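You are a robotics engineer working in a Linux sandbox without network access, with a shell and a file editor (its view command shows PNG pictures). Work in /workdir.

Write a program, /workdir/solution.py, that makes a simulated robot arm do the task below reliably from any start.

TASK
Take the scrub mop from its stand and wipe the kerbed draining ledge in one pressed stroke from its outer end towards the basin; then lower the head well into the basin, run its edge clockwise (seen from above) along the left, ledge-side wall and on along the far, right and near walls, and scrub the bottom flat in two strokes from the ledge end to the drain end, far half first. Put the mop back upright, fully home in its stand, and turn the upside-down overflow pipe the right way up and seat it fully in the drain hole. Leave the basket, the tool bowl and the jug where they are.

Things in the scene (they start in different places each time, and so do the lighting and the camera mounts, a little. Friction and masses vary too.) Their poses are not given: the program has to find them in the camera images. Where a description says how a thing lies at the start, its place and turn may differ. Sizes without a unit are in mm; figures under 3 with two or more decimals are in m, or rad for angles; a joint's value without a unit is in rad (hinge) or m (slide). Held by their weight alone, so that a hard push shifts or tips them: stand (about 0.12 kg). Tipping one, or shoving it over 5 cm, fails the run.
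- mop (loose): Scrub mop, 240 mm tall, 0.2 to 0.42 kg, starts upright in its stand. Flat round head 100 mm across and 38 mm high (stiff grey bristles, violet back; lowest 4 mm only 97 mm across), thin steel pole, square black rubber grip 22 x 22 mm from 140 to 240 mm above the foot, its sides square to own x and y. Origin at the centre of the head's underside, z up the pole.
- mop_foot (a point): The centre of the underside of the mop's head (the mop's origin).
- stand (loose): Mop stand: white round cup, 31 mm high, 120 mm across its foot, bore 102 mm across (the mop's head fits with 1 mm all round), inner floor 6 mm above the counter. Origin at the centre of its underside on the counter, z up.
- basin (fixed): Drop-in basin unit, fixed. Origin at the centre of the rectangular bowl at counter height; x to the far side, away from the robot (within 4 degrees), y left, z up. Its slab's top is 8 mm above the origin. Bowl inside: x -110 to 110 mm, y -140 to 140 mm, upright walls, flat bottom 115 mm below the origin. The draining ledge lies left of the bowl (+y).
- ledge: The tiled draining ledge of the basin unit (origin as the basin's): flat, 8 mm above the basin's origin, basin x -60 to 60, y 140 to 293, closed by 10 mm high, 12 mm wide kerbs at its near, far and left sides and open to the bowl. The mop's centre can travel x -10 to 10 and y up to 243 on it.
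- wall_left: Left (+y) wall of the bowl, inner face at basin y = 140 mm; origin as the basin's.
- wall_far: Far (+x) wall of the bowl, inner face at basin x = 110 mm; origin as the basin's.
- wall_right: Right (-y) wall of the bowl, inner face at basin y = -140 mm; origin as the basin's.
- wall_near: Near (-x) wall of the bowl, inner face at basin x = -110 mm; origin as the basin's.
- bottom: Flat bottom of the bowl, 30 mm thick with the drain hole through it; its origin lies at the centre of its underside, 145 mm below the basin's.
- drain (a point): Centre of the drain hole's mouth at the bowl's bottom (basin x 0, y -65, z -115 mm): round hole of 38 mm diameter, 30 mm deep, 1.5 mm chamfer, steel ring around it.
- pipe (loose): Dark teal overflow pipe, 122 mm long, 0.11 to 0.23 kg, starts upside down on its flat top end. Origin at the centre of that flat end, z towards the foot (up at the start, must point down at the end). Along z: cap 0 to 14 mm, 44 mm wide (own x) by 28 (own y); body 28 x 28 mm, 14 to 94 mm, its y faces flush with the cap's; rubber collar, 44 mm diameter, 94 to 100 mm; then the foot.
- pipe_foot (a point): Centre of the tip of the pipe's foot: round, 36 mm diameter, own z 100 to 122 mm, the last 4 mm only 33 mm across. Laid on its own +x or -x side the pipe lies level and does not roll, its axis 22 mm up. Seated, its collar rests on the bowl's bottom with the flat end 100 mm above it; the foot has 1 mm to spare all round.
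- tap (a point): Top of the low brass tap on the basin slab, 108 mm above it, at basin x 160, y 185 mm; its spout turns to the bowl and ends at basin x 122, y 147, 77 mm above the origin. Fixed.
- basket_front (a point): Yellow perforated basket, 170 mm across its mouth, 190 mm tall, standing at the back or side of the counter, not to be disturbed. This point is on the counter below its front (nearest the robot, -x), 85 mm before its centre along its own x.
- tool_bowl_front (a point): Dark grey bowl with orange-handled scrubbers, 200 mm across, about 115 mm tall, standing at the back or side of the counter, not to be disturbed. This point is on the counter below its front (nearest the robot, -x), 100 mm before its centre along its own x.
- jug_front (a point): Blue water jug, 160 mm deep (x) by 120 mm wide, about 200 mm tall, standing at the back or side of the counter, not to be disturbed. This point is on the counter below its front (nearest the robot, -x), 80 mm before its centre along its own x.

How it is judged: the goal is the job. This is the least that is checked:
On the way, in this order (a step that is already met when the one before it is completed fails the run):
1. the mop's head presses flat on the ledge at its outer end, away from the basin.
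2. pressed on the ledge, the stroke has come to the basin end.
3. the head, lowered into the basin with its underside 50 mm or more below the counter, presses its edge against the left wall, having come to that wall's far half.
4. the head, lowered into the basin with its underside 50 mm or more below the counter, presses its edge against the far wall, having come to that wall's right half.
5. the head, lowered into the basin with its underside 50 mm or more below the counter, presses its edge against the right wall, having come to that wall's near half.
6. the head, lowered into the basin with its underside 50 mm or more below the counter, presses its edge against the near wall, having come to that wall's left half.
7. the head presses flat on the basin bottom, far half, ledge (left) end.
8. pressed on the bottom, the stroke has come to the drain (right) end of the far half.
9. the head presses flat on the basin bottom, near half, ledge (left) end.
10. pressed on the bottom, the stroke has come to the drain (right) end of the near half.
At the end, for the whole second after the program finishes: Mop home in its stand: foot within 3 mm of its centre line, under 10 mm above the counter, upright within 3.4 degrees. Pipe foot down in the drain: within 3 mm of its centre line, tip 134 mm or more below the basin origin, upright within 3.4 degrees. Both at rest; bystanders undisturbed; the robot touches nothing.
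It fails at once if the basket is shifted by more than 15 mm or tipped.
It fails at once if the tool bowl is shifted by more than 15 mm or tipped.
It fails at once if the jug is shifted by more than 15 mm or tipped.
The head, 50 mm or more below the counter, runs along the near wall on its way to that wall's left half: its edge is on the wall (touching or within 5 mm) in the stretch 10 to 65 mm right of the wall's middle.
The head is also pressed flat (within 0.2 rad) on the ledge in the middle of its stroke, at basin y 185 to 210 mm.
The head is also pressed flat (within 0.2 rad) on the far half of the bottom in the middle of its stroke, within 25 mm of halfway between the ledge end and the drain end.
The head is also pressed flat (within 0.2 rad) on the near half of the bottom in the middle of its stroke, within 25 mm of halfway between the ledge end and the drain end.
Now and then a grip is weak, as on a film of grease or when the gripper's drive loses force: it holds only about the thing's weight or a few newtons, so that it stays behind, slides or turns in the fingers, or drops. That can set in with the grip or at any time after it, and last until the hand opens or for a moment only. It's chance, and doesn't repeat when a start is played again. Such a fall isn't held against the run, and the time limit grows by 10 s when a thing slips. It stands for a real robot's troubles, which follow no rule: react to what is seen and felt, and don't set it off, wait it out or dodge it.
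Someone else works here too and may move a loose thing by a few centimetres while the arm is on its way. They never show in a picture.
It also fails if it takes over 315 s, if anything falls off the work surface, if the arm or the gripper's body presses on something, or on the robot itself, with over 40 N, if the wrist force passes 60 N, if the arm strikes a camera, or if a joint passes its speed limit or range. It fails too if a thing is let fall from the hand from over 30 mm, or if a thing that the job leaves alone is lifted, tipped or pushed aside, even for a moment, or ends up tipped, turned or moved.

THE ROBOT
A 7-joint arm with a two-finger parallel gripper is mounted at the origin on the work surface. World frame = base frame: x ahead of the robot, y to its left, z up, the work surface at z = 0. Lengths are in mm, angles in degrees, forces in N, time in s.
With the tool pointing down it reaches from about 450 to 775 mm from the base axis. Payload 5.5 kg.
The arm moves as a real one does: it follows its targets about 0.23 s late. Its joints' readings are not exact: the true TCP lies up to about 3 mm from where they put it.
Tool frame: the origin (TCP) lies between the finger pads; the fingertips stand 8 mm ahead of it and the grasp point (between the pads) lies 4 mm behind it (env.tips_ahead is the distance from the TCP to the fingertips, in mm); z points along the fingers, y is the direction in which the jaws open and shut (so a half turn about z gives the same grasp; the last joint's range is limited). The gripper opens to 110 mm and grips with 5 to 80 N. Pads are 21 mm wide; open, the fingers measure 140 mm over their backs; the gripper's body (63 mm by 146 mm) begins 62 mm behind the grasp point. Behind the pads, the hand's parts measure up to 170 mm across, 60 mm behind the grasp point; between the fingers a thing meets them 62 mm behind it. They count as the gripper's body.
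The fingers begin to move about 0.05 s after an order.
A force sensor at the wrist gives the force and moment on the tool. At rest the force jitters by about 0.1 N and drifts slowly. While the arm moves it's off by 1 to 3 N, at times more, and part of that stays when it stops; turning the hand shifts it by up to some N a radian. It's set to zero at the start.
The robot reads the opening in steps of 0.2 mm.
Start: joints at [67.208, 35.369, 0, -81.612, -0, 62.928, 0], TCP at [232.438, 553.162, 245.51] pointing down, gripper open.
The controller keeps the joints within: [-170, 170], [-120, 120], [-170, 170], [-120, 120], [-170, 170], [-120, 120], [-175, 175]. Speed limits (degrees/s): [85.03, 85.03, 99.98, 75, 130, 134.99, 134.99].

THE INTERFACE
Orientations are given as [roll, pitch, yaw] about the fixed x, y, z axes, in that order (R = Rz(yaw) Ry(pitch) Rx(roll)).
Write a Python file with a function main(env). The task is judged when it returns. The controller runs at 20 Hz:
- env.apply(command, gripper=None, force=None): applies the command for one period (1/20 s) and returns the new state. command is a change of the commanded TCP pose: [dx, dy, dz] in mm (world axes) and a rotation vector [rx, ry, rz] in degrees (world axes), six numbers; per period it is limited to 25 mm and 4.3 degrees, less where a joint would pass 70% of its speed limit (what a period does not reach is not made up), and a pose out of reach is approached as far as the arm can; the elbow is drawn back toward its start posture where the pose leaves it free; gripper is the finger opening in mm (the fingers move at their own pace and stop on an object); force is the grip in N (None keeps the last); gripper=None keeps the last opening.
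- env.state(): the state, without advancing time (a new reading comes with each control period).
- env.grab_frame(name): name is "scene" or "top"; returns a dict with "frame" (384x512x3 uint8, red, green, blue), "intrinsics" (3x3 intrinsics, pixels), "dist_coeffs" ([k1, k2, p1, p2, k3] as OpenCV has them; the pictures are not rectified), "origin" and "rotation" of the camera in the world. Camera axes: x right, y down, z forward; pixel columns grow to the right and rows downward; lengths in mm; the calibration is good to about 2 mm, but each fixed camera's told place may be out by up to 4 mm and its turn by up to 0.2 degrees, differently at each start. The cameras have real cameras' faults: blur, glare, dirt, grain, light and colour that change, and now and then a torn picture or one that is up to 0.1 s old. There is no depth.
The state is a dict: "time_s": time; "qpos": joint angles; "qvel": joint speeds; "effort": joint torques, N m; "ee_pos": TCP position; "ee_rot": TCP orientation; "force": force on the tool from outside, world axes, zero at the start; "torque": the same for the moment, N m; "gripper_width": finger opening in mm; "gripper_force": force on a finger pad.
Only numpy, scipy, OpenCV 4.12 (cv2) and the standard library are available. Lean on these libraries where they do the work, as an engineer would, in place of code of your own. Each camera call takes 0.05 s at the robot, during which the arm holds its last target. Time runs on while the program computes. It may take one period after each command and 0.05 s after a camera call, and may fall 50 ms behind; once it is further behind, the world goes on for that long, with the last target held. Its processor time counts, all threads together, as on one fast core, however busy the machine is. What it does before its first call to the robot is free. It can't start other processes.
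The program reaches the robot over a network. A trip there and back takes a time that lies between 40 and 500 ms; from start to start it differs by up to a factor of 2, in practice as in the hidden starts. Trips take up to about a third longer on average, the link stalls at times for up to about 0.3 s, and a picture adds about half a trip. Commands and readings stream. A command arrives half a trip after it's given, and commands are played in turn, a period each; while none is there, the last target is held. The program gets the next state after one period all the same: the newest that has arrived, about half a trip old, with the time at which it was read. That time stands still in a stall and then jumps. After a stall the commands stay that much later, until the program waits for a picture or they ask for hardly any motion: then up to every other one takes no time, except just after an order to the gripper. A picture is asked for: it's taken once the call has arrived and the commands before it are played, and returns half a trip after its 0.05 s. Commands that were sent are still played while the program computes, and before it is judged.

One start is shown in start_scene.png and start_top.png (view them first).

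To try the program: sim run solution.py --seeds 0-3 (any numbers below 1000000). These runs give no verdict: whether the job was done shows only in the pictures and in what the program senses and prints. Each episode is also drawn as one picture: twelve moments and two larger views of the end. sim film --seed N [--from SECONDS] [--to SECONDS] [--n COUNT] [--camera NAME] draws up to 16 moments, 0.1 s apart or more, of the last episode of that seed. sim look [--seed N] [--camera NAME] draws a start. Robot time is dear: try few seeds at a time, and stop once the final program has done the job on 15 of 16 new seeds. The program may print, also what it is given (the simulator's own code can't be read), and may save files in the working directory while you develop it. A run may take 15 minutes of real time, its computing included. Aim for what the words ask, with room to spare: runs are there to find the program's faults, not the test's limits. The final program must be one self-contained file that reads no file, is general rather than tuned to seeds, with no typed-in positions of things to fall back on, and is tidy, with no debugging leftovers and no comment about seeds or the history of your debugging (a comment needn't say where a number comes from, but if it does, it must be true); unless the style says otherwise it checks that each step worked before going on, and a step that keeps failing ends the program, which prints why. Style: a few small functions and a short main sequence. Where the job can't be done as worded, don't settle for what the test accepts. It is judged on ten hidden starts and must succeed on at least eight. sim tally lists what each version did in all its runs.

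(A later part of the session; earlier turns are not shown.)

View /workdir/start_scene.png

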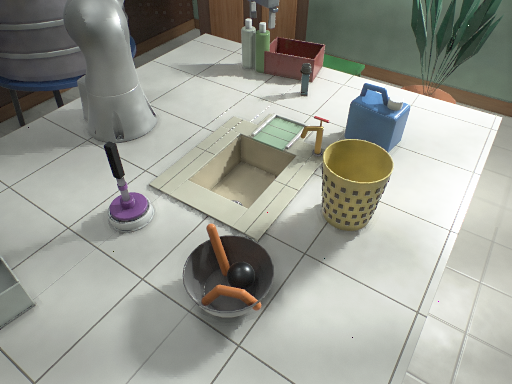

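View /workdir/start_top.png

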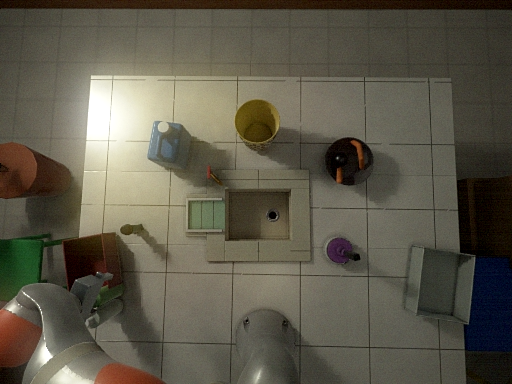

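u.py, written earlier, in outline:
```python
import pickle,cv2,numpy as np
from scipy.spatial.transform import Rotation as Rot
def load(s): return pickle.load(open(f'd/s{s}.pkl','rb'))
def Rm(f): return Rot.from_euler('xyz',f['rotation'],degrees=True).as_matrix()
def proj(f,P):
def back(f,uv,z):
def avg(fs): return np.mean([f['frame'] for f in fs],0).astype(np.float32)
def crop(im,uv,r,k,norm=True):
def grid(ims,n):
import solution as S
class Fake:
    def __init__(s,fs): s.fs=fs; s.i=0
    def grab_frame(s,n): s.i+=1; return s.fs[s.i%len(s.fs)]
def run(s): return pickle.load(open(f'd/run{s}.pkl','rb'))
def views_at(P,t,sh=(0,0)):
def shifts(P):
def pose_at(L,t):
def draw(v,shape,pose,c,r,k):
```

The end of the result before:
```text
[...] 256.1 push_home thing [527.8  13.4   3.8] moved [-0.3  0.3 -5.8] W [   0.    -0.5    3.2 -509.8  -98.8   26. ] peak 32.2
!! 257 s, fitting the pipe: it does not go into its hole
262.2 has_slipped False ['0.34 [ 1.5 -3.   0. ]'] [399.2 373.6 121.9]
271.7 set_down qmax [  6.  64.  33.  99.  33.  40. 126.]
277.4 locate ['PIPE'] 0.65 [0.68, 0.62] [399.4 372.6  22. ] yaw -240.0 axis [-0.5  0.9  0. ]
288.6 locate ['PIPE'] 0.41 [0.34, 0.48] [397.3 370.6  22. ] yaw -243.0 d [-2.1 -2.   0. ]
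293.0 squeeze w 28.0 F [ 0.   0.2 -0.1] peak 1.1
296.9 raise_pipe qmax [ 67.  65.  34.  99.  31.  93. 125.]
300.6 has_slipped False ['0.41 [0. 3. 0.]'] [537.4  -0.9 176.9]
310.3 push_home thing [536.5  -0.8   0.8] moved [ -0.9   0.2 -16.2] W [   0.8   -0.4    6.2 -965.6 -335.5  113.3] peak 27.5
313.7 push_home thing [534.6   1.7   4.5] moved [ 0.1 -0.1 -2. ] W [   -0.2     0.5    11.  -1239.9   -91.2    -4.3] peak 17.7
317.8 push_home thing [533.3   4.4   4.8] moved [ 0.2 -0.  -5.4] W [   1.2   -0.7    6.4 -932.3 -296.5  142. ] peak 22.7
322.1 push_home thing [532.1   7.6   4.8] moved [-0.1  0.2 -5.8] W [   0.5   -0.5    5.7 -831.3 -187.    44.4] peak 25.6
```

```bash
cd /workdir; python3 - <<'E'
from u import *
L,P=run(1)
def around(a,b,w=9):
    I=[i for i,l in enumerate(L) if a<l[3]['time_s']<b]; k=max(I,key=lambda i:L[i][3]['force'][2])
    for tag,c,_,s in L[k-w-4:k+w]: print('%.2f dz %.2f z %.2f'%(s['time_s'],c[2],s['ee_pos'][2]),s['force'].round(1))
    print()
around(125,131); around(113,119,6); around(239,243)
t=np.array([l[3]['time_s'] for l in L]); d=np.diff(t); print(np.unique((d/0.025).round(),return_counts=True))
dump(L,199,208,10)
g=np.array([l[3]['gripper_force'] for l in L]); w=np.array([l[3]['gripper_width'] for l in L]); m=(t<160)&(g>45)&(g<76); print(t[m][::10],g[m][::10])
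E
```

View /workdir/pics/film_26_1.png

```text
128.64 dz -0.26 z 77.38 [-0.7  0.  -3.7]
128.69 dz -0.26 z 77.13 [-0.7  0.  -3.8]
128.74 dz -0.26 z 76.88 [-0.7 -0.1 -3.7]
128.80 dz -0.26 z 76.57 [-0.8 -0.2 -4.1]
128.84 dz -0.26 z 76.36 [-0.8  0.  -3.7]
128.89 dz -0.26 z 76.10 [-0.7  0.1 -3.6]
128.94 dz -0.26 z 75.86 [-1.   0.  -3.6]
128.99 dz -0.26 z 75.61 [-0.9 -0.  -3.8]
129.04 dz -0.26 z 75.34 [-0.9 -0.  -3.7]
129.09 dz -0.26 z 75.06 [-0.7  0.  -3.9]
129.14 dz -0.26 z 74.87 [-3.  -1.  10.8]
129.20 dz 1.09 z 74.80 [-5.7 -1.7 23.9]
129.24 dz 0.07 z 74.77 [-7.1 -2.2 33. ]
129.29 dz 0.12 z 74.72 [-8.4 -2.6 41.8]
129.34 dz 0.16 z 74.75 [-7.7 -2.4 38.6]
129.39 dz 0.14 z 74.77 [-6.8 -2.1 32.8]
129.44 dz 0.11 z 74.80 [-5.9 -1.4 26.9]
129.49 dz 0.09 z 74.82 [-4.3 -0.5 20.5]
129.54 dz 0.06 z 74.86 [-2.7  1.5 13.8]
129.59 dz 0.03 z 74.89 [-0.8  1.9  6.9]
129.64 dz -0.01 z 74.89 [-0.7  1.2  3. ]
129.69 dz -0.02 z 74.94 [-0.9  0.6 -0.1]

117.06 dz -0.26 z 76.56 [-0.7 -0.  -3.5]
117.11 dz -0.26 z 76.34 [-0.8  0.2 -3.7]
117.16 dz -0.26 z 76.06 [-0.8  0.3 -3.9]
117.22 dz -0.26 z 75.73 [-0.9  0.2 -3.8]
117.26 dz -0.26 z 75.53 [-0.8  0.  -3.8]
117.31 dz -0.26 z 75.30 [-0.7  0.3 -3.8]
117.37 dz -0.26 z 74.96 [-0.7  0.4 -3.9]
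117.41 dz -0.26 z 74.88 [-1.7 -0.7  5.5]
117.46 dz 1.10 z 74.79 [-3.4 -0.8 12.7]
117.51 dz 0.02 z 74.74 [-4.3 -1.  19.7]
117.56 dz 0.05 z 74.70 [-5.2 -1.4 25.4]
117.62 dz 0.08 z 74.71 [-4.7 -1.1 23. ]
117.66 dz 0.07 z 74.74 [-4.2 -0.9 20.2]
117.72 dz 0.06 z 74.75 [-3.5 -0.6 17. ]
117.76 dz 0.04 z 74.78 [-2.7  0.1 14.2]
117.81 dz 0.03 z 74.80 [-1.6  1.6 11.1]

241.40 dz -0.22 z -47.80 [ 0.3  1.1 -1.5]
241.45 dz -0.22 z -47.98 [ 0.3  1.2 -1.6]
241.49 dz -0.22 z -48.21 [ 0.   1.  -1.2]
241.54 dz -0.22 z -48.41 [ 0.   1.  -1.4]
241.59 dz -0.22 z -48.62 [ 0.2  1.3 -1.4]
241.64 dz -0.22 z -48.86 [ 0.2  1.  -1.3]
241.69 dz -0.22 z -48.99 [-0.7  1.7  5.3]
241.75 dz -0.01 z -49.06 [-0.8  2.5 10.9]
241.79 dz 0.02 z -49.09 [-1.5  2.7 14.6]
241.84 dz 0.04 z -49.18 [-2.5  3.6 19.9]
241.89 dz 0.08 z -49.22 [-1.9  3.3 22.8]
241.94 dz 0.09 z -49.30 [-2.3  2.9 25.4]
241.99 dz 0.11 z -49.33 [-1.7  2.6 26.9]
242.04 dz 0.12 z -49.37 [-1.9  2.7 28. ]
242.09 dz 0.12 z -49.38 [-1.5  2.4 27.9]
242.14 dz 0.12 z -49.38 [-1.8  2.5 27.6]
242.19 dz 0.12 z -49.37 [-1.6  2.4 26.8]
242.25 dz 0.12 z -49.35 [-1.3  2.2 25.1]
242.29 dz 0.11 z -49.33 [-1.   1.8 23.3]
242.35 dz 0.10 z -49.30 [-0.4  1.3 20.6]
242.39 dz 0.08 z -49.27 [ 0.1  0.9 18.6]
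242.44 dz 0.07 z -49.24 [ 0.7  0.3 15.9]

(array([  0.,   1.,   2.,   4.,   5.,   7.,  10.,  22.,  32.,  33.,  34.,  37.,  38.,  39.,  40.,  45.,  47.,  48.,  49.,  50.,  54., 209.]), array([  13,    3, 5837,    1,    2,    1,    2,    2,    1,    5,    2,    1,    1,    2,    1,    2,    2,    1,    1,    1,    1,    1]))
/lay_pipe/set_down 199.20 [372.3 422.7  65.7] [ 0.5  1.2 -1.4] [0.89 0.5  0.01] 27.8 30
/lay_pipe/set_down 199.71 [372.3 422.8  52.6] [ 1.2  1.2 -0.9] [0.88 0.49 0.01] 27.8 30
/lay_pipe/set_down 200.20 [372.3 422.7  31.6] [ 0.3  1.3 -1.2] [0.9  0.49 0.01] 27.8 30
/lay_pipe/set_down 200.70 [372.3 422.6  30.7] [ 0.3  1.2 -1.4] [0.9  0.5  0.01] 27.8 30
/lay_pipe/set_down 201.21 [372.3 422.7  30.3] [ 0.2  1.2 -1.3] [0.88 0.49 0.01] 27.8 30
/lay_pipe/set_down 201.70 [372.3 422.7  29.5] [ 0.1  1.2 -1.3] [0.89 0.5  0.01] 27.8 30
/lay_pipe/set_down 202.20 [372.3 422.7  29.1] [ 0.2  1.3 -1.3] [0.89 0.49 0.01] 27.8 30
/lay_pipe/set_down 202.70 [372.2 422.7  28.2] [ 0.2  1.2 -1.3] [0.89 0.5  0.01] 27.8 30
/lay_pipe/set_down 203.20 [372.3 422.7  27.2] [ 0.2  1.3 -1.3] [0.89 0.49 0.01] 27.8 30
/lay_pipe/set_down 203.71 [372.3 422.7  26.2] [ 0.2  1.5 -1.4] [0.89 0.5  0.01] 27.8 30
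/lay_pipe/set_down 204.21 [372.2 422.7  25.2] [ 0.4  1.3 -1.3] [0.89 0.5  0.01] 27.8 30
/lay_pipe/set_down 204.70 [372.3 422.7  24.2] [ 0.5  1.4 -1.2] [0.89 0.5  0.01] 27.8 30
/lay_pipe/set_down 205.20 [372.3 422.6  23.2] [ 0.4  1.3 -1.3] [0.89 0.5  0.01] 27.8 30
/lay_pipe/set_down 205.71 [372.3 422.6  22.2] [ 0.3  1.1 -1.3] [0.89 0.5  0.01] 27.8 30
/lay_pipe/set_down 206.20 [372.3 422.7  21.2] [ 0.2  1.4 -1.5] [0.88 0.49 0.01] 27.8 30
/lay_pipe/set_down 206.70 [372.2 422.7  20.2] [ 0.4  1.2 -1.5] [0.89 0.49 0.01] 27.8 30
/lay_pipe/set_down 207.20 [372.3 422.7  19.2] [ 0.3  1.1 -1.4] [0.89 0.5  0.01] 27.8 30
/lay_pipe/set_down 207.71 [372.3 422.6  18.2] [ 0.5  1.3 -1.4] [0.89 0.49 0.02] 27.8 30
[] []
```

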